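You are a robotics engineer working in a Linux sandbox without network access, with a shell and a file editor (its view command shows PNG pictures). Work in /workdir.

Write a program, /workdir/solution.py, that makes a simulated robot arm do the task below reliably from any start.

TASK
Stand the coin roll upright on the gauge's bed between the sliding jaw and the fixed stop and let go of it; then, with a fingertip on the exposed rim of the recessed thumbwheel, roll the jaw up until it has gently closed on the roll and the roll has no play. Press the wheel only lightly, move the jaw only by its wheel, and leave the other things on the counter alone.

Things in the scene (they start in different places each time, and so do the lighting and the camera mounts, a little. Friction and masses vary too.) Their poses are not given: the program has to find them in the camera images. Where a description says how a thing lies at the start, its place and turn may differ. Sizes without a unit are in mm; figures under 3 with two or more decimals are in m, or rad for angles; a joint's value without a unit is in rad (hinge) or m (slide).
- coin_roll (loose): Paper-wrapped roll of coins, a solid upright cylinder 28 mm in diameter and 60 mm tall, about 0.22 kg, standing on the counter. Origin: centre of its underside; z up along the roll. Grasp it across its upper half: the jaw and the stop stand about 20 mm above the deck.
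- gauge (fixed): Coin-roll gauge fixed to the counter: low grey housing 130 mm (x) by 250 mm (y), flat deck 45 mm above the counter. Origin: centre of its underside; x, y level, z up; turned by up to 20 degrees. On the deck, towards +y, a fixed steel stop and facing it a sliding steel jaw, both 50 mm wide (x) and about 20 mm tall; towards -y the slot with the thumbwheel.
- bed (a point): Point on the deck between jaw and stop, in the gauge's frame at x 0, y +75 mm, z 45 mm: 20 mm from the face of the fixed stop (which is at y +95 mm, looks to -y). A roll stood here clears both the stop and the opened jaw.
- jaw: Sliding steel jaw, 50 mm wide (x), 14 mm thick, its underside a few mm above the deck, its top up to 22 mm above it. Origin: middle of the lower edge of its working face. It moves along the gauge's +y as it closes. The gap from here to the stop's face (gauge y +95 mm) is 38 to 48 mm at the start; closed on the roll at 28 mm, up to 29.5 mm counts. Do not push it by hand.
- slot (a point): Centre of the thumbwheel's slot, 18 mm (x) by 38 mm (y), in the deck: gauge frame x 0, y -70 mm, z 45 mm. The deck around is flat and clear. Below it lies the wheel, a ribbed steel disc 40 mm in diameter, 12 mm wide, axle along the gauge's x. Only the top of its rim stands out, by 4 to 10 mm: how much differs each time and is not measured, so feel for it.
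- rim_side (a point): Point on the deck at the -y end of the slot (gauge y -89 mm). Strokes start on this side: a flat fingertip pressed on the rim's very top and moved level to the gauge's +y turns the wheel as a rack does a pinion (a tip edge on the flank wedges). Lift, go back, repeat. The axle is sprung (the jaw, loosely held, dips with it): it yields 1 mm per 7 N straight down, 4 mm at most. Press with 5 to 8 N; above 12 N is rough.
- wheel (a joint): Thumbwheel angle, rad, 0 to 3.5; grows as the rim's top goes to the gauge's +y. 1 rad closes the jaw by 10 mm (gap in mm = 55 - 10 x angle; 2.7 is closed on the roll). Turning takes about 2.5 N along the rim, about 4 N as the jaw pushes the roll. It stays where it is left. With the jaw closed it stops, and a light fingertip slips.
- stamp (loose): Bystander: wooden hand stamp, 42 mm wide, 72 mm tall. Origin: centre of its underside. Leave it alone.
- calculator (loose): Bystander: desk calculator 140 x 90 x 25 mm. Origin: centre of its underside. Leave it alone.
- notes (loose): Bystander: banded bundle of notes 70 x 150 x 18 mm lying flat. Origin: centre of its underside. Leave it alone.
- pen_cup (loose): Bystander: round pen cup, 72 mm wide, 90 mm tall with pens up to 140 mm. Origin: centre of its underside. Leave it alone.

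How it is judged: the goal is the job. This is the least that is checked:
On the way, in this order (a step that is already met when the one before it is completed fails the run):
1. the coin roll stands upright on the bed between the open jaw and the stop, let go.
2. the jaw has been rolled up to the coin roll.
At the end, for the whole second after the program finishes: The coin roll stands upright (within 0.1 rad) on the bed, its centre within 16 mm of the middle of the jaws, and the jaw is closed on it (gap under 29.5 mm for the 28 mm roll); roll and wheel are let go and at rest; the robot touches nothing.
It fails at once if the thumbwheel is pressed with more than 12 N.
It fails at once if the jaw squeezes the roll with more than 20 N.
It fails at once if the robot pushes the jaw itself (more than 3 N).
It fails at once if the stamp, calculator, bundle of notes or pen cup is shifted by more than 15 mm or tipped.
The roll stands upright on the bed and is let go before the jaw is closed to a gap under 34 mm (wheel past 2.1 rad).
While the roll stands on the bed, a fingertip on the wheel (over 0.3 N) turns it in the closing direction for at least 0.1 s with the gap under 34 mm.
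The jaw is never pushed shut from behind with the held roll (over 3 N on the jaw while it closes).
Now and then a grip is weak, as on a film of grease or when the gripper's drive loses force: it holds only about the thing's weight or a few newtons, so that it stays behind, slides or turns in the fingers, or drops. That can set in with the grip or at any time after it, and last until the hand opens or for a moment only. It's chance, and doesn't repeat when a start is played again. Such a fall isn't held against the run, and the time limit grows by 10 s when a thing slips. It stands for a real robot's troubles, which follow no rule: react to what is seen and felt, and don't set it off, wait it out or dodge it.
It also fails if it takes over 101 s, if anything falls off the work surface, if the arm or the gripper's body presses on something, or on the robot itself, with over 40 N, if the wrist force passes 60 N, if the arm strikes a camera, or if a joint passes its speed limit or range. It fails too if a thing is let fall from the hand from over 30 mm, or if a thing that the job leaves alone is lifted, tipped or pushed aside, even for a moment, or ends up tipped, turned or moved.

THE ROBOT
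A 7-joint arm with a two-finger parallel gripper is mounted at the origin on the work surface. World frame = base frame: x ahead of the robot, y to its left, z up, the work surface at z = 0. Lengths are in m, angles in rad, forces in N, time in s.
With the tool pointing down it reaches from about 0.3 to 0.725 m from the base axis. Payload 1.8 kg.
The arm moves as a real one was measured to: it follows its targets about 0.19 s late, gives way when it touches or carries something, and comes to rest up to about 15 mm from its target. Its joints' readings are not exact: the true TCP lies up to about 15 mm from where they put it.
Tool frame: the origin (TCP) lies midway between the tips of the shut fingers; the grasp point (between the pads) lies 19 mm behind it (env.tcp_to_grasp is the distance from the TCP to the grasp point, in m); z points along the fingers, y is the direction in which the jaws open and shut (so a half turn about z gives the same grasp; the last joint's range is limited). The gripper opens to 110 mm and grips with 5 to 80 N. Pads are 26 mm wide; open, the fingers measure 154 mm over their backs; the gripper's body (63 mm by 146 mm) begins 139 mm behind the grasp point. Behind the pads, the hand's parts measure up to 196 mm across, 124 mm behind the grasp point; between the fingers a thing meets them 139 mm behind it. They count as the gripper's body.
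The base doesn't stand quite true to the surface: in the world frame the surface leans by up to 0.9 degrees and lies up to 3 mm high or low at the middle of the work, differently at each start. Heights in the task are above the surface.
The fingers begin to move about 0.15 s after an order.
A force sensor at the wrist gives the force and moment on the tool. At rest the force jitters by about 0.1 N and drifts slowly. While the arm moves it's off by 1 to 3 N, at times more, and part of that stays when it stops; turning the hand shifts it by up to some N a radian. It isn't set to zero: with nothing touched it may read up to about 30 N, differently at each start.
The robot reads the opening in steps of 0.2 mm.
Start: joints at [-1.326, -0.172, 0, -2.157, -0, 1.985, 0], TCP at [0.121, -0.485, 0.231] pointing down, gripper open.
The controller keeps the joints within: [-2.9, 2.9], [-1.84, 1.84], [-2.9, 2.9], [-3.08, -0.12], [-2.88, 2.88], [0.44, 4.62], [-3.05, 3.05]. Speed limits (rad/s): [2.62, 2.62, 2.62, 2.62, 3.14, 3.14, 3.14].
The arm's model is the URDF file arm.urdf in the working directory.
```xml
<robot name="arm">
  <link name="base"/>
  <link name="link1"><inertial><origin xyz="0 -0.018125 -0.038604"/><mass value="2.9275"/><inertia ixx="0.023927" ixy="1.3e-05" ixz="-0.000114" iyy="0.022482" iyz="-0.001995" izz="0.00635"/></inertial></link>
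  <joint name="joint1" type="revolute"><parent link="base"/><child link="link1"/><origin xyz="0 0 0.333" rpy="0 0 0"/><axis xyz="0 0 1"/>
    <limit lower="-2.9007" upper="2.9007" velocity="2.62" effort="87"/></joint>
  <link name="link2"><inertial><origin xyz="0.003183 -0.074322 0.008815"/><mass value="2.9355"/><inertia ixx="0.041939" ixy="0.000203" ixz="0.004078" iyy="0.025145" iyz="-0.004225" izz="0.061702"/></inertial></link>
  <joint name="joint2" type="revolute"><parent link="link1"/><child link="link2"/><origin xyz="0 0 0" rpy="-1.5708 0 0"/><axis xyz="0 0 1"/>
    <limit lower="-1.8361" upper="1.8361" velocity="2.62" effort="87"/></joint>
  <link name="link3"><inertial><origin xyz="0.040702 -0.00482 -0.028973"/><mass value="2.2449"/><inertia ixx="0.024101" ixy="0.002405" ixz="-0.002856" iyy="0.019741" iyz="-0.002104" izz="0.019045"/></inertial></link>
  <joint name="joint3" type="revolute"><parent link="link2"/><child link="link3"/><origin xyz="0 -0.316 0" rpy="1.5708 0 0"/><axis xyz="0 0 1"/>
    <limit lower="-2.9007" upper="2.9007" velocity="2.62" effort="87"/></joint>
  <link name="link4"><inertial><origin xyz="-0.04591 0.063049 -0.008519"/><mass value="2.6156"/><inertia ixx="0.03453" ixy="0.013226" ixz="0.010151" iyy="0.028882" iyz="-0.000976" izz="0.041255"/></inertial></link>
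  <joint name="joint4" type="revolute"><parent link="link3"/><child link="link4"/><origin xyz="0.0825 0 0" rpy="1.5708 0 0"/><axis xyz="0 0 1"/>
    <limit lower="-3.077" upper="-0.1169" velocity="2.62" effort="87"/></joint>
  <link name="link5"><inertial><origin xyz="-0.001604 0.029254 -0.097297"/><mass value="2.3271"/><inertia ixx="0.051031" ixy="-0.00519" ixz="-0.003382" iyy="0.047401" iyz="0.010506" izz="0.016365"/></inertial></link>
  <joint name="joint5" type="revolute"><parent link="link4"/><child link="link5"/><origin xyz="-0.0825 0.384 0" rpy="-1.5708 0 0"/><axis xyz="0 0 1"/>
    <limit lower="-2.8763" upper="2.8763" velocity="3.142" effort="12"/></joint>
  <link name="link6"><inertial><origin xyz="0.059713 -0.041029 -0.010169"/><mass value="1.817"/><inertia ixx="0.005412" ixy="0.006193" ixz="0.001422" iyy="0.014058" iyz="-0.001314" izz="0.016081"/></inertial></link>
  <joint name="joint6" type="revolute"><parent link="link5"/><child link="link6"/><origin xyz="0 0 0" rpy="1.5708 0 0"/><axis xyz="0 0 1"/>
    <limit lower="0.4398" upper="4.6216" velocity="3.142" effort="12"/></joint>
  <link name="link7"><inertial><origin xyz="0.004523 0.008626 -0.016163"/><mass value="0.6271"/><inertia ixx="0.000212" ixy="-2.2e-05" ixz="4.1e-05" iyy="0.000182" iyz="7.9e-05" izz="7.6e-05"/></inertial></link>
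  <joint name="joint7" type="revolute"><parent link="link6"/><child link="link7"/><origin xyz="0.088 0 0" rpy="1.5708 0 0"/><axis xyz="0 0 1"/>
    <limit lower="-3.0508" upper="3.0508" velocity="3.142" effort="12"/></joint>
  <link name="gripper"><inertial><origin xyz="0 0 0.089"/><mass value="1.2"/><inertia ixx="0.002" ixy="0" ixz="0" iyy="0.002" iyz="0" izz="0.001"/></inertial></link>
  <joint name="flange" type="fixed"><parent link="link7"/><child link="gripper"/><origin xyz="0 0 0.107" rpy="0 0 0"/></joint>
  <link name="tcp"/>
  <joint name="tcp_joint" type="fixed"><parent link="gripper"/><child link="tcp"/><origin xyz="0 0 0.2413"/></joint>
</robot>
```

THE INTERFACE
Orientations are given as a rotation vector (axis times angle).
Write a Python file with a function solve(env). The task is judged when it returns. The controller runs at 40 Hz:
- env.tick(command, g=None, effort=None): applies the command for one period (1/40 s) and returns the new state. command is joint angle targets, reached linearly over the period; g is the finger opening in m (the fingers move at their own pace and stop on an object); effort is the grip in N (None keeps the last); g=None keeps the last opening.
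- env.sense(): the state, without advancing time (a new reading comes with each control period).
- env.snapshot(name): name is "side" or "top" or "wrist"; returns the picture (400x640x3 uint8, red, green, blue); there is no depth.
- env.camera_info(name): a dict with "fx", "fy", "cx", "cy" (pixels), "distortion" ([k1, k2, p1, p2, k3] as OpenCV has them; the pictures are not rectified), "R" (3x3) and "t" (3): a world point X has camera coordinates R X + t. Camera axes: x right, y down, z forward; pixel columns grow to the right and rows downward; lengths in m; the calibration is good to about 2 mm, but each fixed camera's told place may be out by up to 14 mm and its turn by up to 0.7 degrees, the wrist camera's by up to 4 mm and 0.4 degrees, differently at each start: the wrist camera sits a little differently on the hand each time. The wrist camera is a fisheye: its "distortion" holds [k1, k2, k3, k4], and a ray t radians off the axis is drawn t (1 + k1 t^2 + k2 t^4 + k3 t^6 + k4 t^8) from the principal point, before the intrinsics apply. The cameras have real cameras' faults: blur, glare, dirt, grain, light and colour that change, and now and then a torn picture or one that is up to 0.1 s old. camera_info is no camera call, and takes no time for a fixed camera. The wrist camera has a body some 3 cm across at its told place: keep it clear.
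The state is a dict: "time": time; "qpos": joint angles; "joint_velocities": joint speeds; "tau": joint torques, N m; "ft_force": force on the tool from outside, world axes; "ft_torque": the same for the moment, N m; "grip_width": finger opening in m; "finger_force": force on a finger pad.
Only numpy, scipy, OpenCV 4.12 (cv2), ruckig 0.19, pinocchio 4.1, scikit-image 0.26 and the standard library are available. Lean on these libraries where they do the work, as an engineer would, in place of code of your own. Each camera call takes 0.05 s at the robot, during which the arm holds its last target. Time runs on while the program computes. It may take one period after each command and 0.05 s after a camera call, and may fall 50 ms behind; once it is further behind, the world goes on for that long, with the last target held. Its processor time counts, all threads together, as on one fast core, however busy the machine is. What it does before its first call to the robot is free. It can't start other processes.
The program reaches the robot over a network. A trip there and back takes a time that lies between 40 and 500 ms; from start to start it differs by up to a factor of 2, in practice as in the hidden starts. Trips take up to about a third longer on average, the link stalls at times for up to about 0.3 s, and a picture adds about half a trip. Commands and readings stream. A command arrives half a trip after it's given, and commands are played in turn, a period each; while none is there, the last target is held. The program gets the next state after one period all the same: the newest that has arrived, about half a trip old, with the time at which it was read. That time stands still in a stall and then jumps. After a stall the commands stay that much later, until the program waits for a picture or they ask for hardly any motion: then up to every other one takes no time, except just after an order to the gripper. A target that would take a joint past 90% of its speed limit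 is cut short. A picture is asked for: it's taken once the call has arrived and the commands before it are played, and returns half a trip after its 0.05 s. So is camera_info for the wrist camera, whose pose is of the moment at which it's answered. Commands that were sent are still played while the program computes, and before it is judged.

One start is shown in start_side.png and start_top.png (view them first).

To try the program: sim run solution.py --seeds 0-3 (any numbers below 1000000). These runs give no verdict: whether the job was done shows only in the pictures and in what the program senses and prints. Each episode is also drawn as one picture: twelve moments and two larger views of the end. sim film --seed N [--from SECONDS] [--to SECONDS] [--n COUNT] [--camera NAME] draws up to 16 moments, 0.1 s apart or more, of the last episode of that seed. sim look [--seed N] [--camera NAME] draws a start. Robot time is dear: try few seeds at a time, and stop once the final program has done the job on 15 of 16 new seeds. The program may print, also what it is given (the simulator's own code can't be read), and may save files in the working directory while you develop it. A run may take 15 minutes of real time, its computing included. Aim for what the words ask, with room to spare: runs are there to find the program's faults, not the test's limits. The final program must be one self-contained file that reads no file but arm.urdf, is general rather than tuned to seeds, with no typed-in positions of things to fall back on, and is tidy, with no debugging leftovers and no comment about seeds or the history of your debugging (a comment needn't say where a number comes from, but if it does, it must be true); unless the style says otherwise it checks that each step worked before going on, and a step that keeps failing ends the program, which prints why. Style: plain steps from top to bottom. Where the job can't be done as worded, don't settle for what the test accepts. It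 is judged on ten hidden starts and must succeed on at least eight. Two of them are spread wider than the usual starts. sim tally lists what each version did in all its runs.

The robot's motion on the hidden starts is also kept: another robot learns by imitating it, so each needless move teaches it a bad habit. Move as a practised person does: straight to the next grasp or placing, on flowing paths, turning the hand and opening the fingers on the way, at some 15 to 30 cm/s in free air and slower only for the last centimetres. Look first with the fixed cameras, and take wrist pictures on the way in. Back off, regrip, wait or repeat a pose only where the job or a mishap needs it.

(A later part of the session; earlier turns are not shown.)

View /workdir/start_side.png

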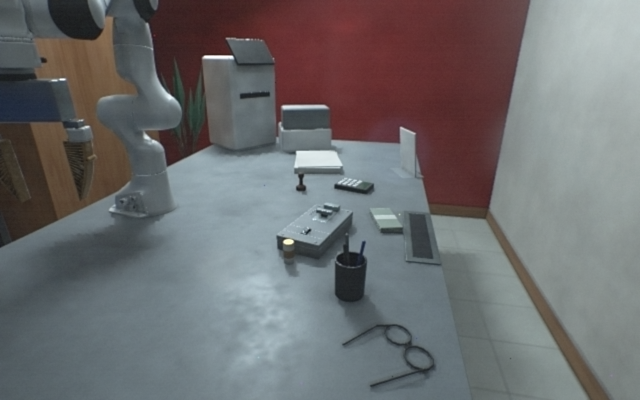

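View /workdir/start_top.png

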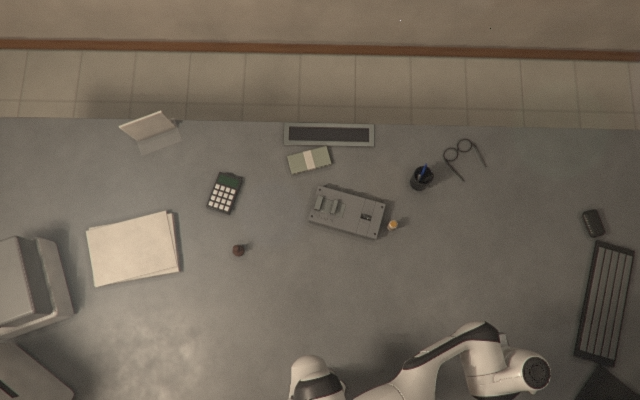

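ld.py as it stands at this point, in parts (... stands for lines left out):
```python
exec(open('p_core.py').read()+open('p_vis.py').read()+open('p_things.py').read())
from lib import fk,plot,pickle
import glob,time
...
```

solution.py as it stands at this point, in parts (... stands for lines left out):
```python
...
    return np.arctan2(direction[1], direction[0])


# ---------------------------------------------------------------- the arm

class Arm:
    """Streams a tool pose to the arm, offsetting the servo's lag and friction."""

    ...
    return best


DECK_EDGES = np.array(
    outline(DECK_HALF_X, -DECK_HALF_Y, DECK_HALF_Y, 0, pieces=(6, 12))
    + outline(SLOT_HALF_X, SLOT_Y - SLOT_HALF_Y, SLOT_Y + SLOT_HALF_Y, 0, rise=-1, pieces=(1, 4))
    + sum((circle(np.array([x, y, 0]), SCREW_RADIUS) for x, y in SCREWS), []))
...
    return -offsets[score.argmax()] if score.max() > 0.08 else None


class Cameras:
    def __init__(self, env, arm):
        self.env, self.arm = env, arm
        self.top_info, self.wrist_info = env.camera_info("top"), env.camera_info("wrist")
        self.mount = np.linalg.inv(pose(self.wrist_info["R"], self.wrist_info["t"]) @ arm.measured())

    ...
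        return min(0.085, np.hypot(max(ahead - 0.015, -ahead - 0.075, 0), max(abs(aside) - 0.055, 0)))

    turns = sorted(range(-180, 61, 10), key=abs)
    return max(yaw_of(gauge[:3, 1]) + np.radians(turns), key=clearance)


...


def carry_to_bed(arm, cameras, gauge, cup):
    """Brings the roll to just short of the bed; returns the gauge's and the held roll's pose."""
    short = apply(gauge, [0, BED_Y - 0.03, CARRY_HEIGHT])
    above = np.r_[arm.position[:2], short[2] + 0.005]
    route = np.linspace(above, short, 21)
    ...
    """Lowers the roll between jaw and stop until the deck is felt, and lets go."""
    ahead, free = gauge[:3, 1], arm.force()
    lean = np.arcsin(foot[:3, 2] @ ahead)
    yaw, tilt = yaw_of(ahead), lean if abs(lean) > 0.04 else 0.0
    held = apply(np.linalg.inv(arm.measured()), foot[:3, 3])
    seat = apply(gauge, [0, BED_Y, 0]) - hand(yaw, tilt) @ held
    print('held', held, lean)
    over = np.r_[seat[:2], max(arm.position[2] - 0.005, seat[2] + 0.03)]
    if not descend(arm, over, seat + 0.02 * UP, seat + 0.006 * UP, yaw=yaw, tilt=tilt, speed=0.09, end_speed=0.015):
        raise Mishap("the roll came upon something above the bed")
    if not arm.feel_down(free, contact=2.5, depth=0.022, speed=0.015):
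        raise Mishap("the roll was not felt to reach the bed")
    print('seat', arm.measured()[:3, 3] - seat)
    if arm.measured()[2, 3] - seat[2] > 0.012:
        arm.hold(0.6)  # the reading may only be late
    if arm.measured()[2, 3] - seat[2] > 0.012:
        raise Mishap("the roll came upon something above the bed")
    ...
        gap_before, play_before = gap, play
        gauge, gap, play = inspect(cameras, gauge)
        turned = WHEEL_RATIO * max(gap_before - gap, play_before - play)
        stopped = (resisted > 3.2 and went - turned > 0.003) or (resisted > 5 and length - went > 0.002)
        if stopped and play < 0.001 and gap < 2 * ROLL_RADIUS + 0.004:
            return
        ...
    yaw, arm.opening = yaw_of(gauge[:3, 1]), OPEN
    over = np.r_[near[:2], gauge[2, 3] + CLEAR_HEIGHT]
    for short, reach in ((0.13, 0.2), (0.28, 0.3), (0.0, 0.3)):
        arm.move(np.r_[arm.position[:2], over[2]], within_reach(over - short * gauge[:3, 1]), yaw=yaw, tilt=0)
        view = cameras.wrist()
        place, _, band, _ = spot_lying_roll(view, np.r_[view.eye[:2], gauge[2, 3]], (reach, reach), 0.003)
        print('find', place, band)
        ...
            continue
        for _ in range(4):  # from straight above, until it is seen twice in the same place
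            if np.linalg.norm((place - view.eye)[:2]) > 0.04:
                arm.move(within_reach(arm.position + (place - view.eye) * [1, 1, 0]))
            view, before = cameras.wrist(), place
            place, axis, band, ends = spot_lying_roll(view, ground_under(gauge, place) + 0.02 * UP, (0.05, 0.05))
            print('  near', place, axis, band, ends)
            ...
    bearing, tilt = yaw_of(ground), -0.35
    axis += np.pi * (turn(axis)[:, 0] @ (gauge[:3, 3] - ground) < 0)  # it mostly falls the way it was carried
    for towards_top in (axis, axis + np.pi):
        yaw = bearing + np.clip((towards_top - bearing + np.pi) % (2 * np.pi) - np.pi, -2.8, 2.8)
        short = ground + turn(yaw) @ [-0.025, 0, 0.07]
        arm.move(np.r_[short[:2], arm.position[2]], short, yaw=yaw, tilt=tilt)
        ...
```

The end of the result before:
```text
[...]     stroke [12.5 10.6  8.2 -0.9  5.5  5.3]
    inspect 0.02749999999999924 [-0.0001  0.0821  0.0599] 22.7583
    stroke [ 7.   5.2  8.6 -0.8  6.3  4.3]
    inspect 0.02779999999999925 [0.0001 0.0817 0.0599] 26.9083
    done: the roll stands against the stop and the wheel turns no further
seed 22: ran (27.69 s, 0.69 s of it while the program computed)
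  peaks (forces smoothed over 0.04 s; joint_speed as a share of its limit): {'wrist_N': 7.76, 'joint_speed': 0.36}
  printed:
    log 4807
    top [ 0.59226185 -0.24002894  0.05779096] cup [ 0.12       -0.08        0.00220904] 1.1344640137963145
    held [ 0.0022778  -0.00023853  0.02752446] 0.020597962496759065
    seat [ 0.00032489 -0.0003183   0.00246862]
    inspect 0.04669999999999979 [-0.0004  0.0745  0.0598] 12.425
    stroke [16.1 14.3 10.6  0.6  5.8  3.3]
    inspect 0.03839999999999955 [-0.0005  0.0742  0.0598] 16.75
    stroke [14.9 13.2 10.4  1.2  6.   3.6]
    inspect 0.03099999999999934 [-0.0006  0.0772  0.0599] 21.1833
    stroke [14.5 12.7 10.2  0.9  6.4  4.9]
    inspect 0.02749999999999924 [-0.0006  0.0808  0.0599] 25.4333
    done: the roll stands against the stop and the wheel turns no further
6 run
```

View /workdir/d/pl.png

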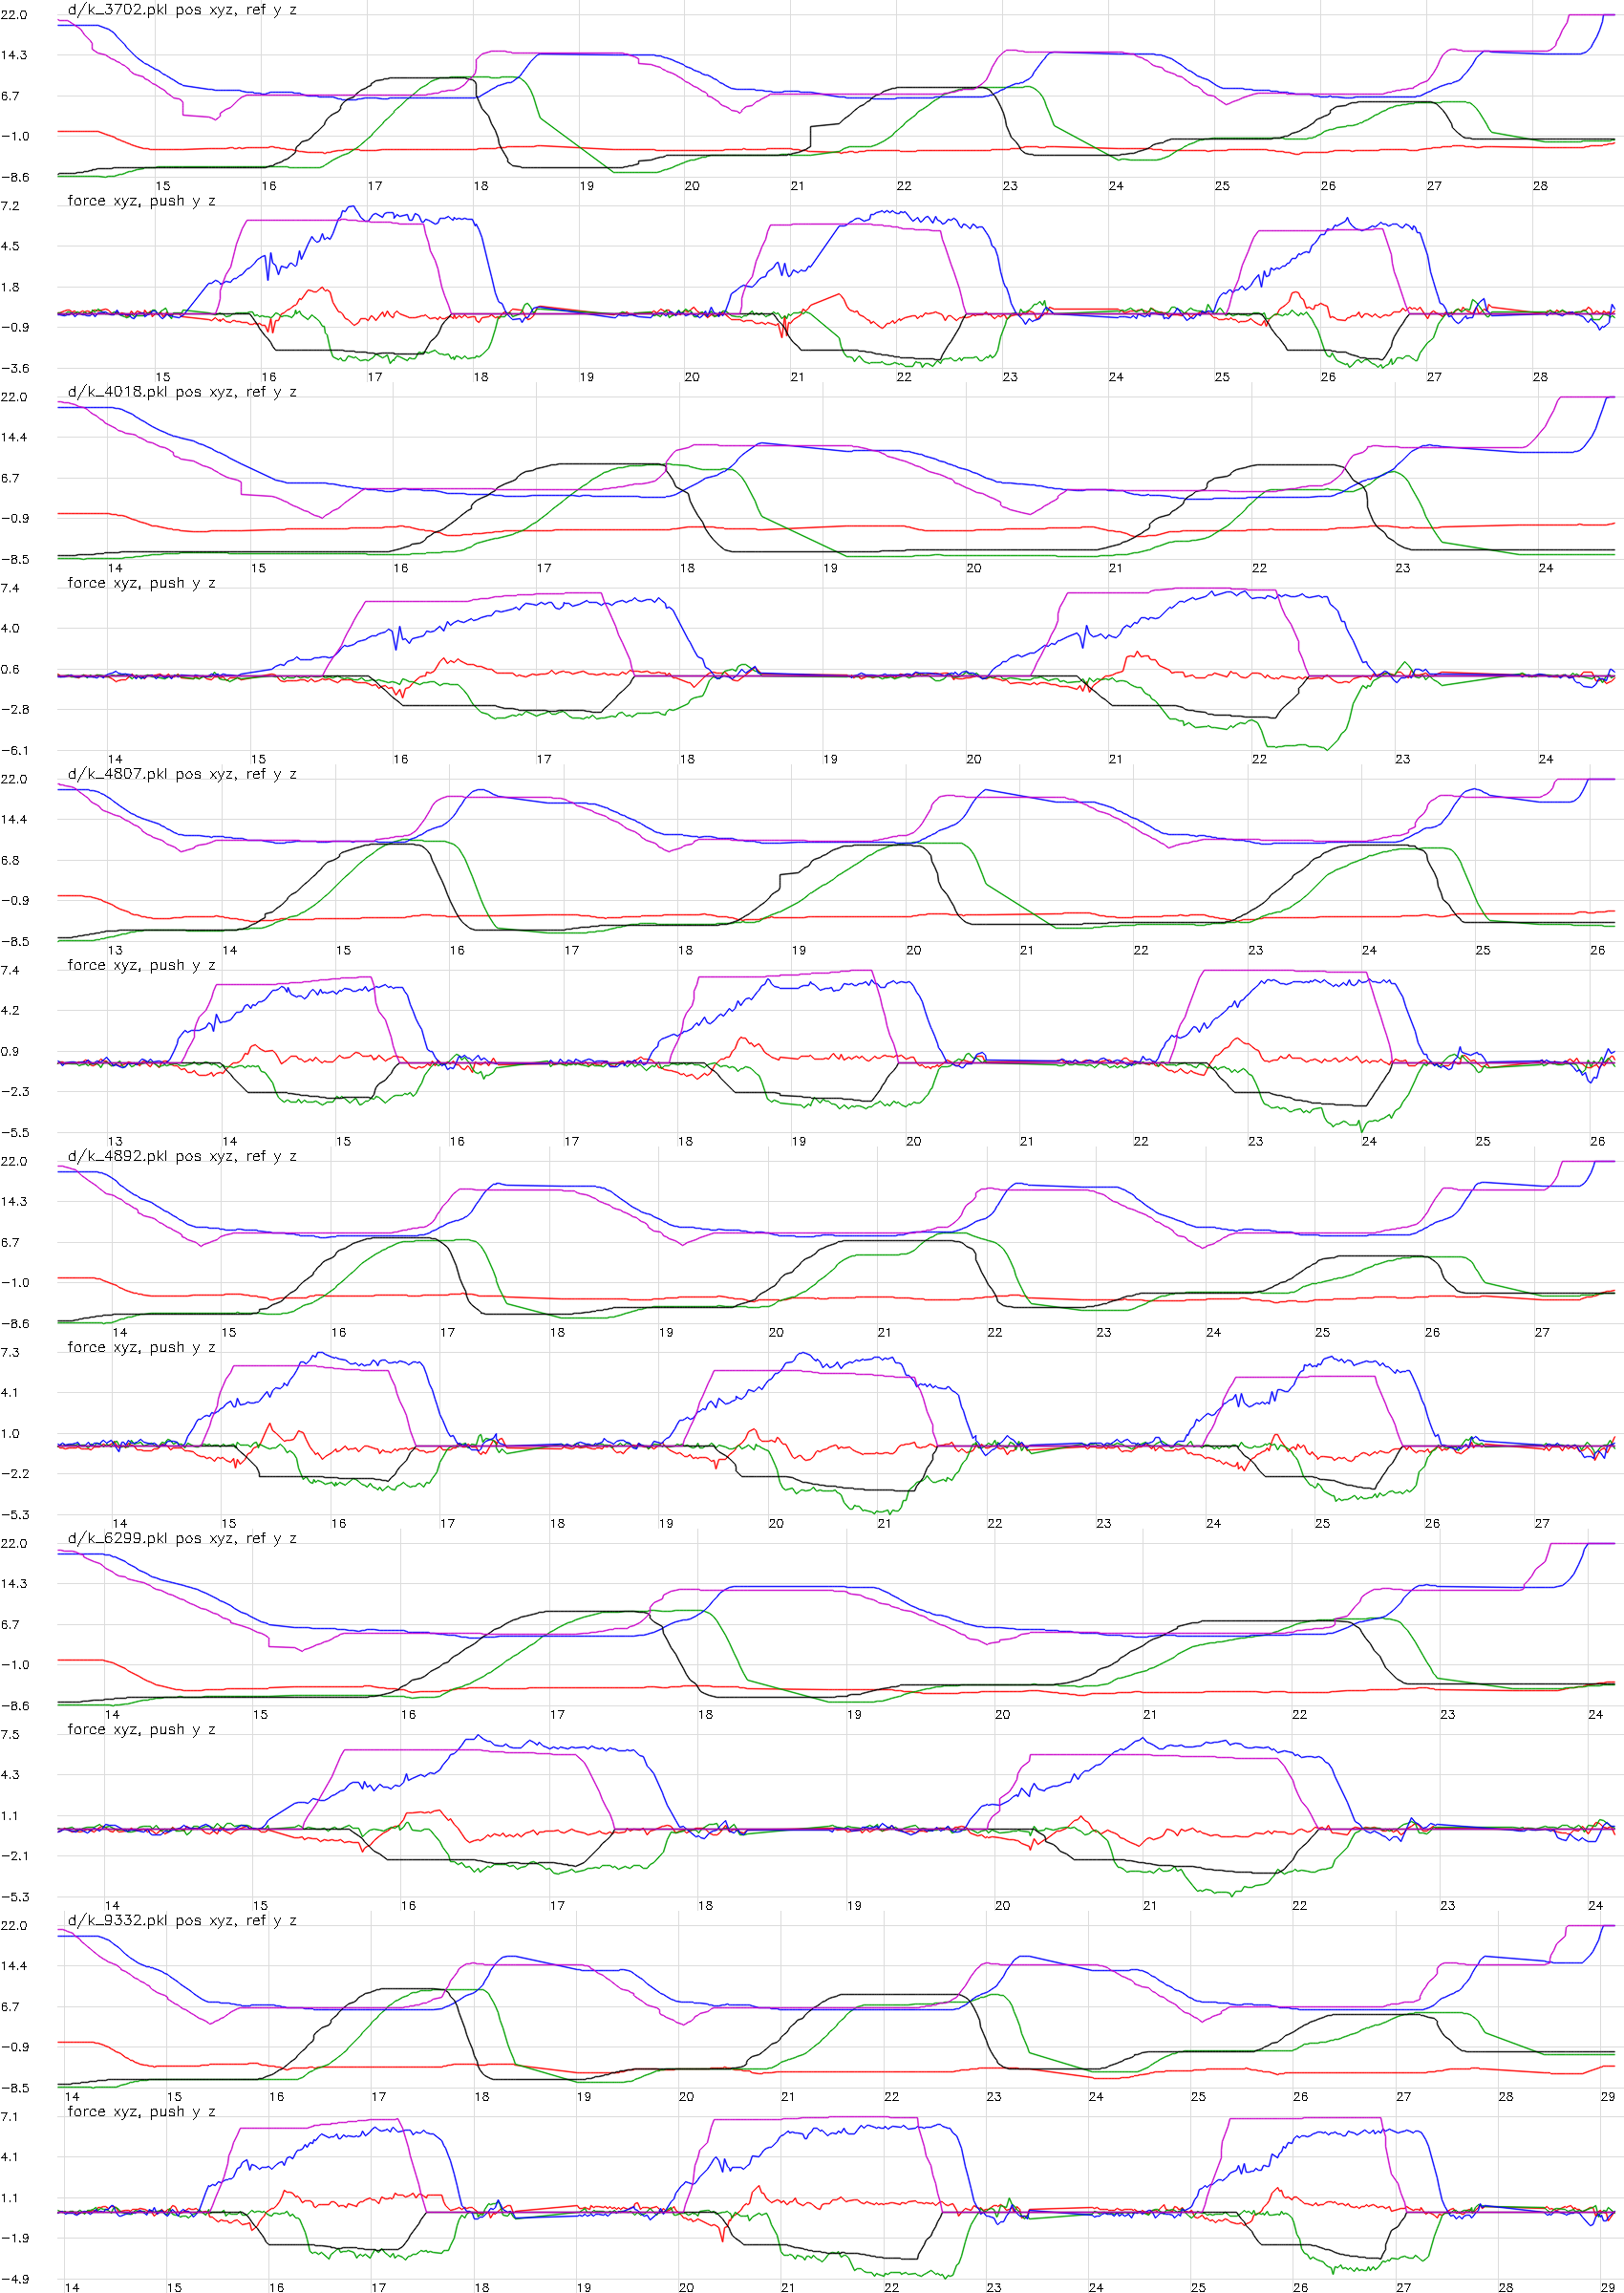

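```bash
cd /workdir; python3 - <<'E'
s=open('p_core.py').read()
s=s.replace('''

# ---------------------------------------------------------------- the arm''','''

def turnable(yaw, point):
    """The heading nearest to yaw that the last joint allows with the hand at point."""
    return np.clip(yaw, yaw_of(point) - 2.8, yaw_of(point) + 2.8)


# ---------------------------------------------------------------- the arm''')
open('p_core.py','w').write(s)
s=open('p_task.py').read()
s=s.replace("    return max(yaw_of(gauge[:3, 1]) + np.radians(turns), key=clearance)","    return max(turnable(yaw_of(gauge[:3, 1]) + np.radians(turns), top), key=clearance)")
s=s.replace('''        arm.move(np.r_[arm.position[:2], over[2]], within_reach(over - short * gauge[:3, 1]), yaw=yaw, tilt=0)
''','''        lookout = within_reach(over - short * gauge[:3, 1])
        arm.move(np.r_[arm.position[:2], over[2]], lookout, yaw=turnable(yaw, lookout), tilt=0)
''').replace('''                arm.move(within_reach(arm.position + (place - view.eye) * [1, 1, 0]))
''','''                lookout = within_reach(arm.position + (place - view.eye) * [1, 1, 0])
                arm.move(lookout, yaw=turnable(arm.yaw, lookout))
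''')
s=s.replace("yaw = bearing + np.clip((towards_top - bearing + np.pi) % (2 * np.pi) - np.pi, -2.8, 2.8)","yaw = turnable(bearing + (towards_top - bearing + np.pi) % (2 * np.pi) - np.pi, ground)")
s=s.replace("[0, BED_Y - 0.03, CARRY_HEIGHT]","[0, BED_Y - 0.06, CARRY_HEIGHT]").replace("just short of the bed;","just short of the jaw;")
s=s.replace("abs(lean) > 0.04","abs(lean) > 0.06").replace("seat + 0.006 * UP, yaw=yaw, tilt=tilt, speed=0.09","seat + 0.008 * UP, yaw=yaw, tilt=tilt, speed=0.11").replace("seat[2] > 0.012","seat[2] > 0.013").replace("contact=2.5, depth=0.022","contact=2.5, depth=0.025")
s=s.replace("went - turned > 0.003","went - turned > 0.0015")
s=s.replace('''class Cameras:
''','''class Cameras:
    """Takes pictures and places them in the arm's frame."""

''')
open('p_task.py','w').write(s)
s=open('p_things.py').read()
s=s.replace("\nDECK_EDGES =","\n# ---------------------------------------------------------------- the things in wrist pictures\n\nDECK_EDGES =",1)
open('p_things.py','w').write(s)
E
cat > mk.sh <<'E'
cat p_core.py p_vis.py p_things.py p_task.py > full.txt
grep -v "^ *print('" full.txt > solution.py
(cat full.txt; echo "TAG='$1'"; cat p_rec.py) > dev.py
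E
sh mk.sh l; cat solution.py; awk 'length>118' solution.py
```

```text
"""Stand a coin roll on the gauge's bed and close the jaw on it with the thumbwheel."""
import cv2
import numpy as np
import pinocchio as pin
from scipy.interpolate import BSpline
from scipy.ndimage import gaussian_filter1d
from scipy.optimize import least_squares

cv2.setNumThreads(1)

DT = 1 / 40
UP = np.array([0.0, 0.0, 1.0])

# The things (m). Gauge points are in a frame at the middle of the deck's top.
ROLL_RADIUS, ROLL_HEIGHT, ROLL_WEIGHT = 0.014, 0.060, 2.2
DECK_HEIGHT, DECK_HALF_X, DECK_HALF_Y = 0.045, 0.065, 0.125
STOP_Y, SLOT_Y, SLOT_HALF_X, SLOT_HALF_Y = 0.095, -0.070, 0.009, 0.019
JAW_HALF_X, JAW_THICKNESS, JAW_HEIGHT, STOP_HEIGHT = 0.025, 0.014, 0.021, 0.020
DISC_RADIUS, BAND_HALF, SCREW_RADIUS = 0.012, 0.010, 0.0037
SCREWS = [(x, y) for x in (-0.050, 0.050) for y in (-0.115, 0.115)]

# The arm's servo, fitted to logged motion: a spring and a damper in each joint and
# another at the flange, and dry friction that differs with the direction.
JOINT_SPRING = np.diag([40.0, 30, 50, 25, 35, 25, 10])
JOINT_DAMPER = np.diag([4.0, 6, 5, 5, 3, 2, 1])
FLANGE_SPRING = np.diag([400.0] * 3 + [15] * 3)
FLANGE_DAMPER = np.diag([37.0] * 3 + [2] * 3)
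FRICTION_FORWARD = np.array([0.9, 0.6, 0.7, 1.5, 0.5, 0.65, 0.38])
FRICTION_BACKWARD = np.array([0.6, 1.8, 0.35, 0.25, 0.5, 0.48, 0.38])


class Failure(Exception):
    """A step that cannot be completed."""


class Mishap(Exception):
    """The roll is not where it should be and has to be fetched again."""


# ---------------------------------------------------------------- geometry

def pose(rotation, position):
    matrix = np.eye(4)
    matrix[:3, :3], matrix[:3, 3] = rotation, position
    return matrix


def apply(matrix, points):
    return np.asarray(points) @ matrix[:3, :3].T + matrix[:3, 3]


def turn(yaw):
    return pin.exp3(UP * yaw)


def hand(yaw, tilt):
    """The tool with its x axis (the camera's side) towards yaw, pointing down and by tilt ahead."""
    return turn(yaw) @ np.diag([1.0, -1.0, -1.0]) @ pin.exp3(np.array([0.0, tilt, 0.0]))


def within_reach(point):
    return np.r_[point[:2] * np.clip(np.hypot(*point[:2]), 0.3, 0.72) / np.hypot(*point[:2]), point[2]]


def yaw_of(direction):
    return np.arctan2(direction[1], direction[0])


def turnable(yaw, point):
    """The heading nearest to yaw that the last joint allows with the hand at point."""
    return np.clip(yaw, yaw_of(point) - 2.8, yaw_of(point) + 2.8)


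# ---------------------------------------------------------------- the arm

class Arm:
    """Streams a tool pose to the arm, offsetting the servo's lag and friction."""

    def __init__(self, env):
        self.env = env
        self.model = pin.buildModelFromUrdf("arm.urdf")
        self.data = self.model.createData()
        self.tcp_frame = self.model.getFrameId("tcp")
        self.flange_frame = self.model.getFrameId("gripper")
        self.read()
        self.q = np.array(self.state["qpos"])
        self.speed = np.zeros(7)
        self.slide = np.zeros(7)
        start = self.forward(self.q)
        self.position, self.yaw, self.tilt = start[:3, 3], yaw_of(start[:3, 0]), 0.0
        self.push = np.zeros(3)
        self.opening = self.effort = None

    def read(self):
        """Takes a fresh reading after a pause and forgets the forces from before it."""
        self.state = self.env.sense()
        self.forces = [np.array(self.state["ft_force"])]

    def forward(self, q):
        pin.framesForwardKinematics(self.model, self.data, np.asarray(q))
        return self.data.oMf[self.tcp_frame].homogeneous.copy()

    def jacobian(self, q, frame):
        return pin.computeFrameJacobian(self.model, self.data, q, frame, pin.LOCAL_WORLD_ALIGNED).copy()

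    def inverse(self, position, rotation, q):
        """Newton steps from q, with the elbow kept in the arm's upright plane."""
        q, free = q.copy(), [0, 1, 3, 4, 5, 6]
        for _ in range(8):
            now = self.forward(q)
            error = np.r_[position - now[:3, 3], pin.log3(rotation @ now[:3, :3].T)]
            if np.abs(error).max() < 1e-7:
                break
            q[free] += np.linalg.solve(self.jacobian(q, self.tcp_frame)[:, free], error)
        outside = (q < self.model.lowerPositionLimit + 0.03) | (q > self.model.upperPositionLimit - 0.03)
        if np.abs(error).max() > 1e-4 or outside.any():
            raise Failure(f"the arm cannot reach {np.round(position, 3)}")
        return q

    def measured(self):
        return self.forward(self.state["qpos"])

    def force(self):
        return np.mean(self.forces[-4:], axis=0)

    def step(self):
        """One period at the wanted pose, with the tool pushing on the world by self.push."""
        q = self.inverse(self.position, hand(self.yaw, self.tilt), self.q)
        speed = (q - self.q) / DT
        acceleration = np.clip((speed - self.speed) / DT, -4, 4)
        self.q, self.speed = q, speed

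        # Friction is offset in the direction of travel, or at rest in that of the remaining error.
        behind = np.clip((q - self.state["qpos"]) / 0.002, -1, 1)
        self.slide += 0.4 * (np.clip(speed / 0.004 + behind, -1, 1) - self.slide)
        friction = self.slide * np.where(self.slide > 0, FRICTION_FORWARD, FRICTION_BACKWARD)
        flange = self.jacobian(q, self.flange_frame)
        torque = (pin.crba(self.model, self.data, q) @ acceleration + friction
                  + (JOINT_DAMPER + flange.T @ FLANGE_DAMPER @ flange) @ speed
                  + self.jacobian(q, self.tcp_frame)[:3].T @ self.push)
        lead = np.linalg.solve(JOINT_SPRING + flange.T @ FLANGE_SPRING @ flange, torque)
        self.state = self.env.tick(q + lead, g=self.opening, effort=self.effort)
        self.forces.append(np.array(self.state["ft_force"]))

    def hold(self, seconds):
        for _ in range(round(seconds / DT)):
            self.step()

    def travel(self, *points, yaw=None, tilt=None, speed=0.25, end_speed=0.0):
        """Moves to the last point on a curve that rounds off the others, yielding after each period."""
        control = np.array([self.position, *points])
        degree = min(2, len(points))
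        knots = np.r_[[0] * degree, np.linspace(0, 1, len(control) - degree + 1), [1] * degree]
        curve = BSpline(knots, control, degree)(np.linspace(0, 1, 1500))
        along = np.r_[0, np.cumsum(np.linalg.norm(np.diff(curve, axis=0), axis=1))]
        first = np.array([self.yaw, self.tilt])
        twist = np.array([self.yaw if yaw is None else yaw, self.tilt if tilt is None else tilt]) - first
        duration = max(along[-1] / speed, np.linalg.norm(twist / [1.4, 0.6])) + 0.5
        count = int(np.ceil(duration / DT))
        u = (np.arange(count) + 0.5) / count
        ramp = np.minimum(u, 1 - u) / min(0.5, 0.6 / duration)
        pace = np.sin(np.pi / 2 * np.minimum(ramp, 1)) ** 2
        creep = min(1.0, end_speed * DT * pace.sum() / (along[-1] + 1e-9))
        progress = np.cumsum(np.where(u < 0.5, pace, creep + (1 - creep) * pace))
        progress /= progress[-1]
        positions = np.column_stack([np.interp(progress * along[-1], along, axis) for axis in curve.T])
        angles = first + twist * progress[:, None]
        q = self.q
        for k in [*range(0, count, 4), -1]:  # a path that leaves the arm's reach is refused at once
            q = self.inverse(positions[k], hand(*angles[k]), q)
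        for self.position, (self.yaw, self.tilt) in zip(positions, angles):
            self.step()
            yield

    def move(self, *points, **options):
        for _ in self.travel(*points, **options):
            pass

    def blend(self, position, push, seconds):
        """Changes the wanted position and the push evenly over the given time."""
        count = round(seconds / DT)
        for self.position, self.push in zip(np.linspace(self.position, position, count + 1)[1:],
                                            np.linspace(self.push, push, count + 1)[1:]):
            self.step()

    def brake(self):
        velocity = self.jacobian(self.q, self.tcp_frame)[:3] @ self.speed
        for share in np.linspace(1, 0, 8):
            self.position = self.position + velocity * share * DT
            self.step()

    def feel_down(self, free_force, contact, depth, speed):
        """Creeps down until a force of contact holds the tool up; False if none does within depth."""
        for _ in range(round(depth / speed / DT)):
            felt = self.force()[2] - free_force[2]
            sinking = -self.jacobian(self.q, self.tcp_frame)[2] @ self.state["joint_velocities"]
            if felt > (contact if sinking < speed / 2 else contact + 2):
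                return True
            self.position = self.position - UP * speed * DT
            self.step()
        return False

    def grip(self, opening, effort):
        """Orders the fingers and waits until they have stopped; returns their opening."""
        self.opening, self.effort = opening, effort
        widths = [self.state["grip_width"]]
        for _ in range(round(2.5 / DT)):
            self.step()
            widths.append(self.state["grip_width"])
            if abs(widths[-1] - widths[0]) > 0.003 and np.ptp(widths[-5:]) < 0.0003:
                break
        return widths[-1]


# ---------------------------------------------------------------- pictures

class View:
    """A picture and the camera that took it; placement takes camera to world coordinates."""

    def __init__(self, image, info, placement=None):
        self.image = image
        self.fisheye = len(info["distortion"]) == 4
        self.distortion = np.array(info["distortion"], float)
        self.focal = np.array([info["fx"], info["fy"]])
        self.centre = np.array([info["cx"], info["cy"]])
        self.placement = np.linalg.inv(pose(info["R"], info["t"])) if placement is None else placement
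        self.eye = self.placement[:3, 3]
        self.shade = np.log(image.astype(np.float32).mean(axis=2) + 8)

    def project(self, points):
        local = (points - self.eye) @ self.placement[:3, :3]
        radius = np.hypot(local[..., 0], local[..., 1]) + 1e-12
        if self.fisheye:
            off, terms = np.arctan2(radius, local[..., 2]), self.distortion
        else:
            off, terms = radius / local[..., 2], self.distortion[[0, 1, 4]]
        drawn = off * np.polyval(np.r_[terms[::-1], 1], off * off)
        return local[..., :2] * (drawn / radius)[..., None] * self.focal + self.centre

    def shows(self, points, margin=0):
        """Which world points are in the picture and, for the wrist camera, ahead of the fingers."""
        column, row = np.moveaxis(self.project(points), -1, 0)
        height, width = self.shade.shape
        if self.fisheye:
            height = np.minimum(310, 202 + 0.5 * np.maximum(0, np.abs(column - self.centre[0]) - 35))
        return (row > 4) & (row < height - margin) & (column > 4) & (column < width - 4)

    def sample(self, layer, points):
        """The layer's values at a 2-D array of world points."""
        pixels = self.project(points).astype(np.float32)
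        return cv2.remap(layer, pixels, None, cv2.INTER_LINEAR, borderMode=cv2.BORDER_REPLICATE)


def grid(xs, ys, z):
    x, y = np.meshgrid(xs, ys, indexing="ij")
    return np.stack([x, y, np.full_like(x, z)], axis=-1)


def blur(layer, sigma):
    return cv2.GaussianBlur(layer, (0, 0), sigma)


def search_gauge(view, centre, reach, yaws, cell):
    """The level pose near centre at which the deck's outline, slot and screws show best."""
    half = np.ceil((np.array(reach) + [0.085, 0.145]) / cell).astype(int)
    inner = np.ceil(np.array(reach) / cell).astype(int)
    plane = grid(np.arange(-half[0], half[0] + 1) * cell, np.arange(-half[1], half[1] + 1) * cell, 0)
    level = pose(np.eye(3), centre)
    flat = blur(view.sample(view.shade, apply(level, plane)), 0.0015 / cell)

    def box(layer, size_x, size_y):
        return cv2.blur(layer, (int(size_y / cell) | 1, int(size_x / cell) | 1))

    def at(layer, x, y):
        i, j = half - inner + np.round(np.array([x, y]) / cell).astype(int)
        return layer[i:i + 2 * inner[0] + 1, j:j + 2 * inner[1] + 1]

    best_score, best = -np.inf, None
    for yaw in yaws:
        spin = cv2.getRotationMatrix2D((float(half[1]), float(half[0])), -np.degrees(yaw), 1)
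        shade = cv2.warpAffine(flat, spin, flat.shape[::-1], borderMode=cv2.BORDER_REPLICATE)
        along_x, along_y = (np.clip(g * 0.004 / cell, -0.1, 0.1) for g in np.gradient(shade))
        sides = np.sqrt(np.abs(box(along_x, 0, 0.075)) * 10)
        ends = np.sqrt(np.abs(box(along_y, 0.055, 0)) * 10)
        dots = np.clip((box(shade, 0.02, 0.02) - box(shade, 0.007, 0.007)) * 10, -0.3, 1)
        slot = box(shade, 0.016, 0.036)
        around = np.min([at(slot, x, SLOT_Y) for x in (-0.022, 0.022)] + [at(slot, 0, SLOT_Y + 0.045)], axis=0)
        score = (0.5 * sum(at(sides, s * DECK_HALF_X, y) for s in (-1, 1) for y in (-0.08, 0, 0.08))
                 + 0.5 * sum(at(ends, x, s * DECK_HALF_Y) for s in (-1, 1) for x in (-0.03, 0.03))
                 + 0.5 * sum(at(dots, x, y) for x, y in SCREWS)
                 + 3 * np.clip((around - at(slot, 0, SLOT_Y)) * 6, -1, 1))
        if score.max() > best_score:
            offset = (np.unravel_index(score.argmax(), score.shape) - inner) * cell
            best_score, best = score.max(), pose(turn(yaw), centre + turn(yaw) @ np.r_[offset, 0])
    return best, best_score


def orange(image):
    """How orange each pixel is, against the picture's overall tint."""
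    colour = np.log(image.astype(np.float32) + 8)
    colour -= np.median(colour[::4, ::4] - colour[::4, ::4, 1:2], axis=(0, 1))
    return colour[..., 0] - colour[..., 2]


def spot_roll(view, centre, reach, cell):
    """The place near centre, and at its height, where a small, bright orange patch shows best."""
    plane = centre + grid(*(np.arange(-r, r, cell) for r in reach), 0)
    tint, shade = view.sample(orange(view.image), plane), view.sample(view.shade, plane)
    warm, bright = (blur(layer, 0.006 / cell) - blur(layer, 0.025 / cell) for layer in (tint, shade))
    score = np.minimum(warm, 0.5 * warm + bright)
    return plane[np.unravel_index(score.argmax(), score.shape)], score.max()


def line(start, end, rise=0, pieces=1):
    """Level edge pieces; rise is +1 where the layer is higher to the left of them, 0 if unknown."""
    points = np.linspace(start, end, pieces + 1)
    return [np.r_[a, b, rise] for a, b in zip(points, points[1:])]


def circle(centre, radius, rise=0, pieces=8):
    """Tangents to a level circle, with its inside to their left."""
    spokes = [turn(a) for a in np.arange(pieces) * 2 * np.pi / pieces]
    half = radius * min(0.25, np.pi / pieces)
    return [np.r_[centre + s @ [radius, -half, 0], centre + s @ [radius, half, 0], rise] for s in spokes]


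def outline(x, y_low, y_high, z, rise=0, pieces=(1, 1)):
    corners = [(-x, y_low, z), (x, y_low, z), (x, y_high, z), (-x, y_high, z)]
    return sum((line(corners[k], corners[(k + 1) % 4], rise, pieces[k % 2]) for k in range(4)), [])
< truncated lines 330-559 >
        top, roll_score = spot_roll(view, np.array([0.5, 0, ROLL_HEIGHT]), (0.25, 0.52), 0.003)
        if gauge_score > 5 and roll_score > 0.07:
            return gauge, top, spot_cup(view, top, (0.28, 0.28))
    raise Failure("the top camera does not show the gauge and the roll")


def heading_past_cup(gauge, top, cup):
    """The heading nearest the gauge's at which the open fingers come at the roll clear of the cup."""
    def clearance(yaw):
        ahead, aside, _ = (cup - top) @ turn(yaw)
        return min(0.085, np.hypot(max(ahead - 0.015, -ahead - 0.075, 0), max(abs(aside) - 0.055, 0)))

    turns = sorted(range(-180, 61, 10), key=abs)
    return max(turnable(yaw_of(gauge[:3, 1]) + np.radians(turns), top), key=clearance)


def approach_roll(arm, cameras, rough, yaw):
    """Stops short of the standing roll with the fingers open and measures its top."""
    arm.opening = OPEN
    for short, above in ((0.06, 0.06), (0.10, 0.11), (0.14, 0.13)):
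        arm.move(within_reach(rough + turn(yaw) @ [-short, 0, above]), yaw=yaw, tilt=0)
        view = cameras.align(cameras.wrist())
        top = fit_roll(view, rough, reach=short, height_spread=0.005)
        if top is not None:
            return top
    raise Mishap("the wrist camera does not show the roll")


def descend(arm, *points, **options):
    """A move down that gives up if the fingers come upon something."""
    free = arm.force()
    for _ in arm.travel(*points, **options):
        if arm.force()[2] - free[2] > 6:
            arm.brake()
            return False
    return True


def holding(arm):
    return EMPTY < arm.state["grip_width"] < 2 * ROLL_RADIUS + 0.004


def close_on_roll(arm):
    arm.grip(0, GRIP_FORCE)
    if not holding(arm):
        raise Mishap("the fingers did not close on the roll")


def grasp(arm, top):
    if not descend(arm, top + 0.03 * UP, top - GRIP_DEPTH * UP, speed=0.15):
        raise Mishap("the fingers met something on the way down")
    close_on_roll(arm)


def carry(arm, *points, **options):
    """A move with the roll in the fingers."""
    arm.push = ROLL_WEIGHT * UP
    for _ in arm.travel(*points, **options):
        if not holding(arm):
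            arm.push = np.zeros(3)
            arm.brake()
            raise Mishap("the roll slipped out of the fingers")


def carry_to_bed(arm, cameras, gauge, cup):
    """Brings the roll to just short of the jaw; returns the gauge's and the held roll's pose."""
    short = apply(gauge, [0, BED_Y - 0.06, CARRY_HEIGHT])
    above = np.r_[arm.position[:2], short[2] + 0.005]
    route = np.linspace(above, short, 21)
    aside = (route - cup) * [1, 1, 0]
    distance = np.linalg.norm(aside, axis=1)
    nearest, via = distance.argmin(), route[7]
    if nearest > 0 and distance[nearest] < 0.11:
        via = route[nearest] + aside[nearest] * (0.14 / distance[nearest] - 1)
    carry(arm, above, via, short, yaw=yaw_of(gauge[:3, 1]))
    for _ in range(3):
        view, tool = cameras.wrist(), arm.measured()
        seen, foot = fit_gauge(view, gauge, reach=0.025), fit_held_roll(view, tool, GRIP_DEPTH)
        if not holding(arm):
            raise Mishap("the roll slipped out of the fingers")
        if seen is not None and foot is not None:
            return seen, foot
    raise Mishap("the wrist camera does not show the gauge and the held roll")


def let_go(arm):
    arm.blend(np.r_[arm.position[:2], arm.measured()[2, 3]], np.zeros(3), 0.15)
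    arm.grip(OPEN, GRIP_FORCE)


def stand_on_bed(arm, gauge, foot):
    """Lowers the roll between jaw and stop until the deck is felt, and lets go."""
    ahead, free = gauge[:3, 1], arm.force()
    lean = np.arcsin(foot[:3, 2] @ ahead)
    yaw, tilt = yaw_of(ahead), lean if abs(lean) > 0.06 else 0.0
    held = apply(np.linalg.inv(arm.measured()), foot[:3, 3])
    seat = apply(gauge, [0, BED_Y, 0]) - hand(yaw, tilt) @ held
    over = np.r_[seat[:2], max(arm.position[2] - 0.005, seat[2] + 0.03)]
    if not descend(arm, over, seat + 0.02 * UP, seat + 0.008 * UP, yaw=yaw, tilt=tilt, speed=0.11, end_speed=0.015):
        raise Mishap("the roll came upon something above the bed")
    if not arm.feel_down(free, contact=2.5, depth=0.025, speed=0.015):
        raise Mishap("the roll was not felt to reach the bed")
    if arm.measured()[2, 3] - seat[2] > 0.013:
        arm.hold(0.6)  # the reading may only be late
    if arm.measured()[2, 3] - seat[2] > 0.013:
        raise Mishap("the roll came upon something above the bed")
    let_go(arm)


def on_bed(gauge, top):
    x, y, _ = apply(np.linalg.inv(gauge), top)
    return abs(x) < 0.011 and STOP_Y - 0.036 < y < STOP_Y - ROLL_RADIUS + 0.003


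def go_to_wheel(arm, gauge):
    """Draws back from the roll and shuts the fingers on the way to the wheel."""
    rise = np.r_[arm.position[:2], max(arm.position[2], gauge[2, 3] + 0.05)]
    points = apply(gauge, [[0, SLOT_Y + 0.02, 0.05], [0, SLOT_Y - LONGEST_STROKE / 2, 0.02]])
    for _ in arm.travel(rise, *points, yaw=yaw_of(gauge[:3, 1]), tilt=0, speed=0.2):
        if apply(np.linalg.inv(gauge), arm.position)[1] < BED_Y - 0.045:
            arm.opening = 0


def inspect(cameras, gauge):
    """From over the wheel: the gauge's pose, the jaw's gap and the play between roll and stop."""
    for _ in range(3):
        view = cameras.wrist()
        seen = fit_gauge(view, gauge, reach=0.008)
        if seen is None:
            continue
        gap = measure_gap(view, seen)
        top = fit_roll(view, apply(seen, [0, BED_Y, ROLL_HEIGHT]), reach=0.016, height_spread=0.0005)
        if gap is not None and top is not None and on_bed(seen, top):
            return seen, gap, STOP_Y - ROLL_RADIUS - apply(np.linalg.inv(seen), top)[1]
    raise Mishap("the roll is not seen standing between the jaw and the stop")


def stroke(arm, gauge, length, press, rim, trim):
    """Feels for the rim, rolls it on by length, lifts and goes back.

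    rim is the expected height of its top and trim what the arm needs on top of press to deliver it.
    Returns both anew, how far the fingertips went and the most the rim resisted.
    """
    ahead, free = gauge[:3, 1], arm.force()
    start = apply(gauge, [0, SLOT_Y - length / 2, rim + 0.003])
    arm.move(start, yaw=yaw_of(ahead), speed=0.1, end_speed=0.012)
    if not arm.feel_down(free, contact=1.5, depth=0.022, speed=0.012):
        raise Failure("the fingertips do not feel the wheel")
    touched = arm.measured()[:3, 3]
    rim = apply(np.linalg.inv(gauge), touched)[2]
    start[2] = touched[2] - 0.001
    arm.blend(start, -(press + trim) * UP, 0.3)

    drag, most_resisted, seconds = LEAST_DRAG, 0.0, 0.6 + length / 0.025
    for now in np.arange(0, seconds + 0.8, DT):
        sideways, along, pressed = (arm.force() - free) @ gauge[:3, :3]
        went, most_resisted = (arm.measured()[:3, 3] - touched) @ ahead, max(most_resisted, -along)
        share = np.clip((now - 0.1) / seconds, 0, 1)
        if (share == 1 and went > length - 0.002) or -along > 5.8 or abs(sideways) > 4:
            break
        if went > 0.001 or now > 0.9 or pressed > press:  # before that, the joints' friction holds some back
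            trim = np.clip(trim + (1.2 if pressed < 7.8 else 4) * (press - pressed) * DT, -5, 2.5)
        drag += 0.1 * (np.clip(-along - 0.3, LEAST_DRAG, MOST_DRAG) - drag)
        arm.position = start + ahead * length * share ** 2 * (3 - 2 * share)
        arm.push = -UP * (press + trim) + ahead * drag * min(1, now / 0.25)
        arm.step()

    arm.blend(arm.position + 0.001 * UP, np.zeros(3), 0.25)
    arm.move(arm.position + 0.009 * UP, apply(gauge, [0, SLOT_Y - length / 2, rim + 0.007]), speed=0.1)
    return rim, trim, went, most_resisted


def close_jaw(arm, cameras, gauge, gap, play):
    """Strokes the wheel until the roll is seen against the stop and the wheel is felt to stop."""
    rim, trim, press, idle, first_play = 0.011, 0.0, PRESS, 0, play
    for _ in range(8):
        # Once the jaw has moved the roll, the roll shows best how far there is to go.
        to_go = play if play < first_play - 0.001 else max(play, gap - 2 * ROLL_RADIUS)
        needed = WHEEL_RATIO * max(0, to_go) + OVERRUN
        length = min(LONGEST_STROKE, needed / np.ceil(needed / LONGEST_STROKE - 0.1) + 0.002)
        rim, trim, went, resisted = stroke(arm, gauge, length, press, rim, trim)
        gap_before, play_before = gap, play
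        gauge, gap, play = inspect(cameras, gauge)
        turned = WHEEL_RATIO * max(gap_before - gap, play_before - play)
        stopped = (resisted > 3.2 and went - turned > 0.0015) or (resisted > 5 and length - went > 0.002)
        if stopped and play < 0.001 and gap < 2 * ROLL_RADIUS + 0.004:
            return
        if turned < length / 2 and play > 0.001:
            press, idle = FIRM_PRESS, idle + 1
        if idle == 3:
            break
    raise Failure(f"the jaw does not close; the roll still has {play * 1000:.1f} mm of play to the stop")


# ---------------------------------------------------------------- after a mishap

def beyond_deck(gauge, point):
    """How far the point lies outside the deck's outline; negative over the deck."""
    return np.max(np.abs(apply(np.linalg.inv(gauge), point)[:2]) - [DECK_HALF_X, DECK_HALF_Y])


def ground_under(gauge, point):
    """The point of the deck or the counter that lies under the given one."""
    return np.r_[point[:2], gauge[2, 3] - DECK_HEIGHT * (beyond_deck(gauge, point) > 0)]


def put_down(arm, near, **options):
    """Comes down to near, sets the roll down by feel below it, lets go and rises."""
    arm.hold(0.4)
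    free = arm.force()
    if descend(arm, near, speed=0.1, end_speed=0.02, **options):
        arm.feel_down(free, contact=2.5, depth=0.05, speed=0.02)
    let_go(arm)
    arm.move(arm.position + 0.06 * UP)


def find_roll(arm, cameras, gauge, near):
    """Looks for the roll from above. Returns the ground under it and its axis's yaw, None if it stands."""
    yaw, arm.opening = yaw_of(gauge[:3, 1]), OPEN
    over = np.r_[near[:2], gauge[2, 3] + CLEAR_HEIGHT]
    for short, reach in ((0.13, 0.2), (0.28, 0.3), (0.0, 0.3)):
        lookout = within_reach(over - short * gauge[:3, 1])
        arm.move(np.r_[arm.position[:2], over[2]], lookout, yaw=turnable(yaw, lookout), tilt=0)
        view = cameras.wrist()
        place, _, band, _ = spot_lying_roll(view, np.r_[view.eye[:2], gauge[2, 3]], (reach, reach), 0.003)
        if band < 0.75:
            continue
        for _ in range(4):  # from straight above, until it is seen twice in the same place
            if np.linalg.norm((place - view.eye)[:2]) > 0.04:
                lookout = within_reach(arm.position + (place - view.eye) * [1, 1, 0])
                arm.move(lookout, yaw=turnable(arm.yaw, lookout))
            view, before = cameras.wrist(), place
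            place, axis, band, ends = spot_lying_roll(view, ground_under(gauge, place) + 0.02 * UP, (0.05, 0.05))
            if band > 0.8 and np.linalg.norm((place - before)[:2]) < 0.005:
                return ground_under(gauge, place), axis if ends > 0.33 else None
    raise Failure("the roll is nowhere to be seen")


def stand_up(arm, cameras, gauge, ground, axis):
    """Takes the lying roll by its middle, tips the hand a quarter turn and stands it on free counter."""
    bearing, tilt = yaw_of(ground), -0.35
    axis += np.pi * (turn(axis)[:, 0] @ (gauge[:3, 3] - ground) < 0)  # it mostly falls the way it was carried
    for towards_top in (axis, axis + np.pi):
        yaw = turnable(bearing + (towards_top - bearing + np.pi) % (2 * np.pi) - np.pi, ground)
        short = ground + turn(yaw) @ [-0.025, 0, 0.07]
        arm.move(np.r_[short[:2], arm.position[2]], short, yaw=yaw, tilt=tilt)
        view = cameras.wrist()
        middle, _, band, _ = spot_lying_roll(view, ground + 0.02 * UP, (0.02, 0.02))
        if band > 0.5 and brass_ahead(view, middle, towards_top) > 0.45:
            break
        arm.move(np.r_[ground[:2], gauge[2, 3] + CLEAR_HEIGHT], tilt=0)
    else:
        raise Mishap("neither end of the lying roll shows its brass top")
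    ground, free = np.r_[middle[:2], ground[2]], arm.force()
    if not (descend(arm, ground + 0.05 * UP, ground + 0.014 * UP, speed=0.1, end_speed=0.015)
            and arm.feel_down(free, contact=2, depth=0.03, speed=0.015)):
        raise Mishap("the fingers do not get down beside the lying roll")
    arm.blend(np.r_[ground[:2], arm.measured()[2, 3] + 0.002], np.zeros(3), 0.4)
    close_on_roll(arm)

    while beyond_deck(gauge, 0.46 * turn(bearing)[:, 0]) < 0.1:
        bearing -= 0.05
    spot = ground_under(gauge, 0.46 * turn(bearing)[:, 0])
    high = gauge[2, 3] + CLEAR_HEIGHT
    carry(arm, np.r_[ground[:2], high], np.r_[spot[:2], high], yaw=bearing + np.pi / 2)
    carry(arm, spot + 0.07 * UP, tilt=tilt + np.pi / 2)
    put_down(arm, spot + 0.045 * UP)
    arm.move(np.r_[spot[:2], high] - 0.06 * turn(arm.yaw)[:, 0], tilt=0)
    return spot


def fetch_again(arm, cameras, gauge, cup):
    """Gets the roll standing free, with the open fingers just short of it; returns its top."""
    if holding(arm):
        free_deck = apply(gauge, [0, -0.015, CARRY_HEIGHT])
        high = max(free_deck[2], arm.position[2])
        carry(arm, np.r_[arm.position[:2], high], free_deck, yaw=yaw_of(gauge[:3, 1]), tilt=0)
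        put_down(arm, free_deck - 0.02 * UP)
    arm.push = np.zeros(3)
    ground, axis = find_roll(arm, cameras, gauge, arm.position)
    if axis is not None:
        ground = stand_up(arm, cameras, gauge, ground, axis)
    rough = ground + ROLL_HEIGHT * UP
    return approach_roll(arm, cameras, rough, heading_past_cup(gauge, rough, cup))


# ---------------------------------------------------------------- the job

def do_job(arm, cameras):
    gauge, rough, cup = survey(cameras)
    top = approach_roll(arm, cameras, rough, heading_past_cup(gauge, rough, cup))
    shift = (top - rough) * [1, 1, 0]  # the top camera is off by much the same everywhere
    gauge, cup = pose(np.eye(3), shift) @ gauge, cup + shift

    for attempt in range(5):
        try:
            if attempt > 0:
                top = fetch_again(arm, cameras, gauge, cup)
            if not on_bed(gauge, top):
                grasp(arm, top)
                gauge, foot = carry_to_bed(arm, cameras, gauge, cup)
                stand_on_bed(arm, gauge, foot)
            go_to_wheel(arm, gauge)
            gauge, gap, play = inspect(cameras, gauge)
            break
        except Mishap as mishap:
            print("mishap:", mishap)
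    else:
        raise Failure("the roll could not be stood on the bed")

    close_jaw(arm, cameras, gauge, gap, play)
    arm.move(arm.position + 0.03 * UP, speed=0.15)
    print("done: the roll stands against the stop and the wheel turns no further")


def solve(env):
    arm = Arm(env)
    try:
        do_job(arm, Cameras(env, arm))
    except (Failure, Mishap) as reason:
        print("stopped:", reason)
```

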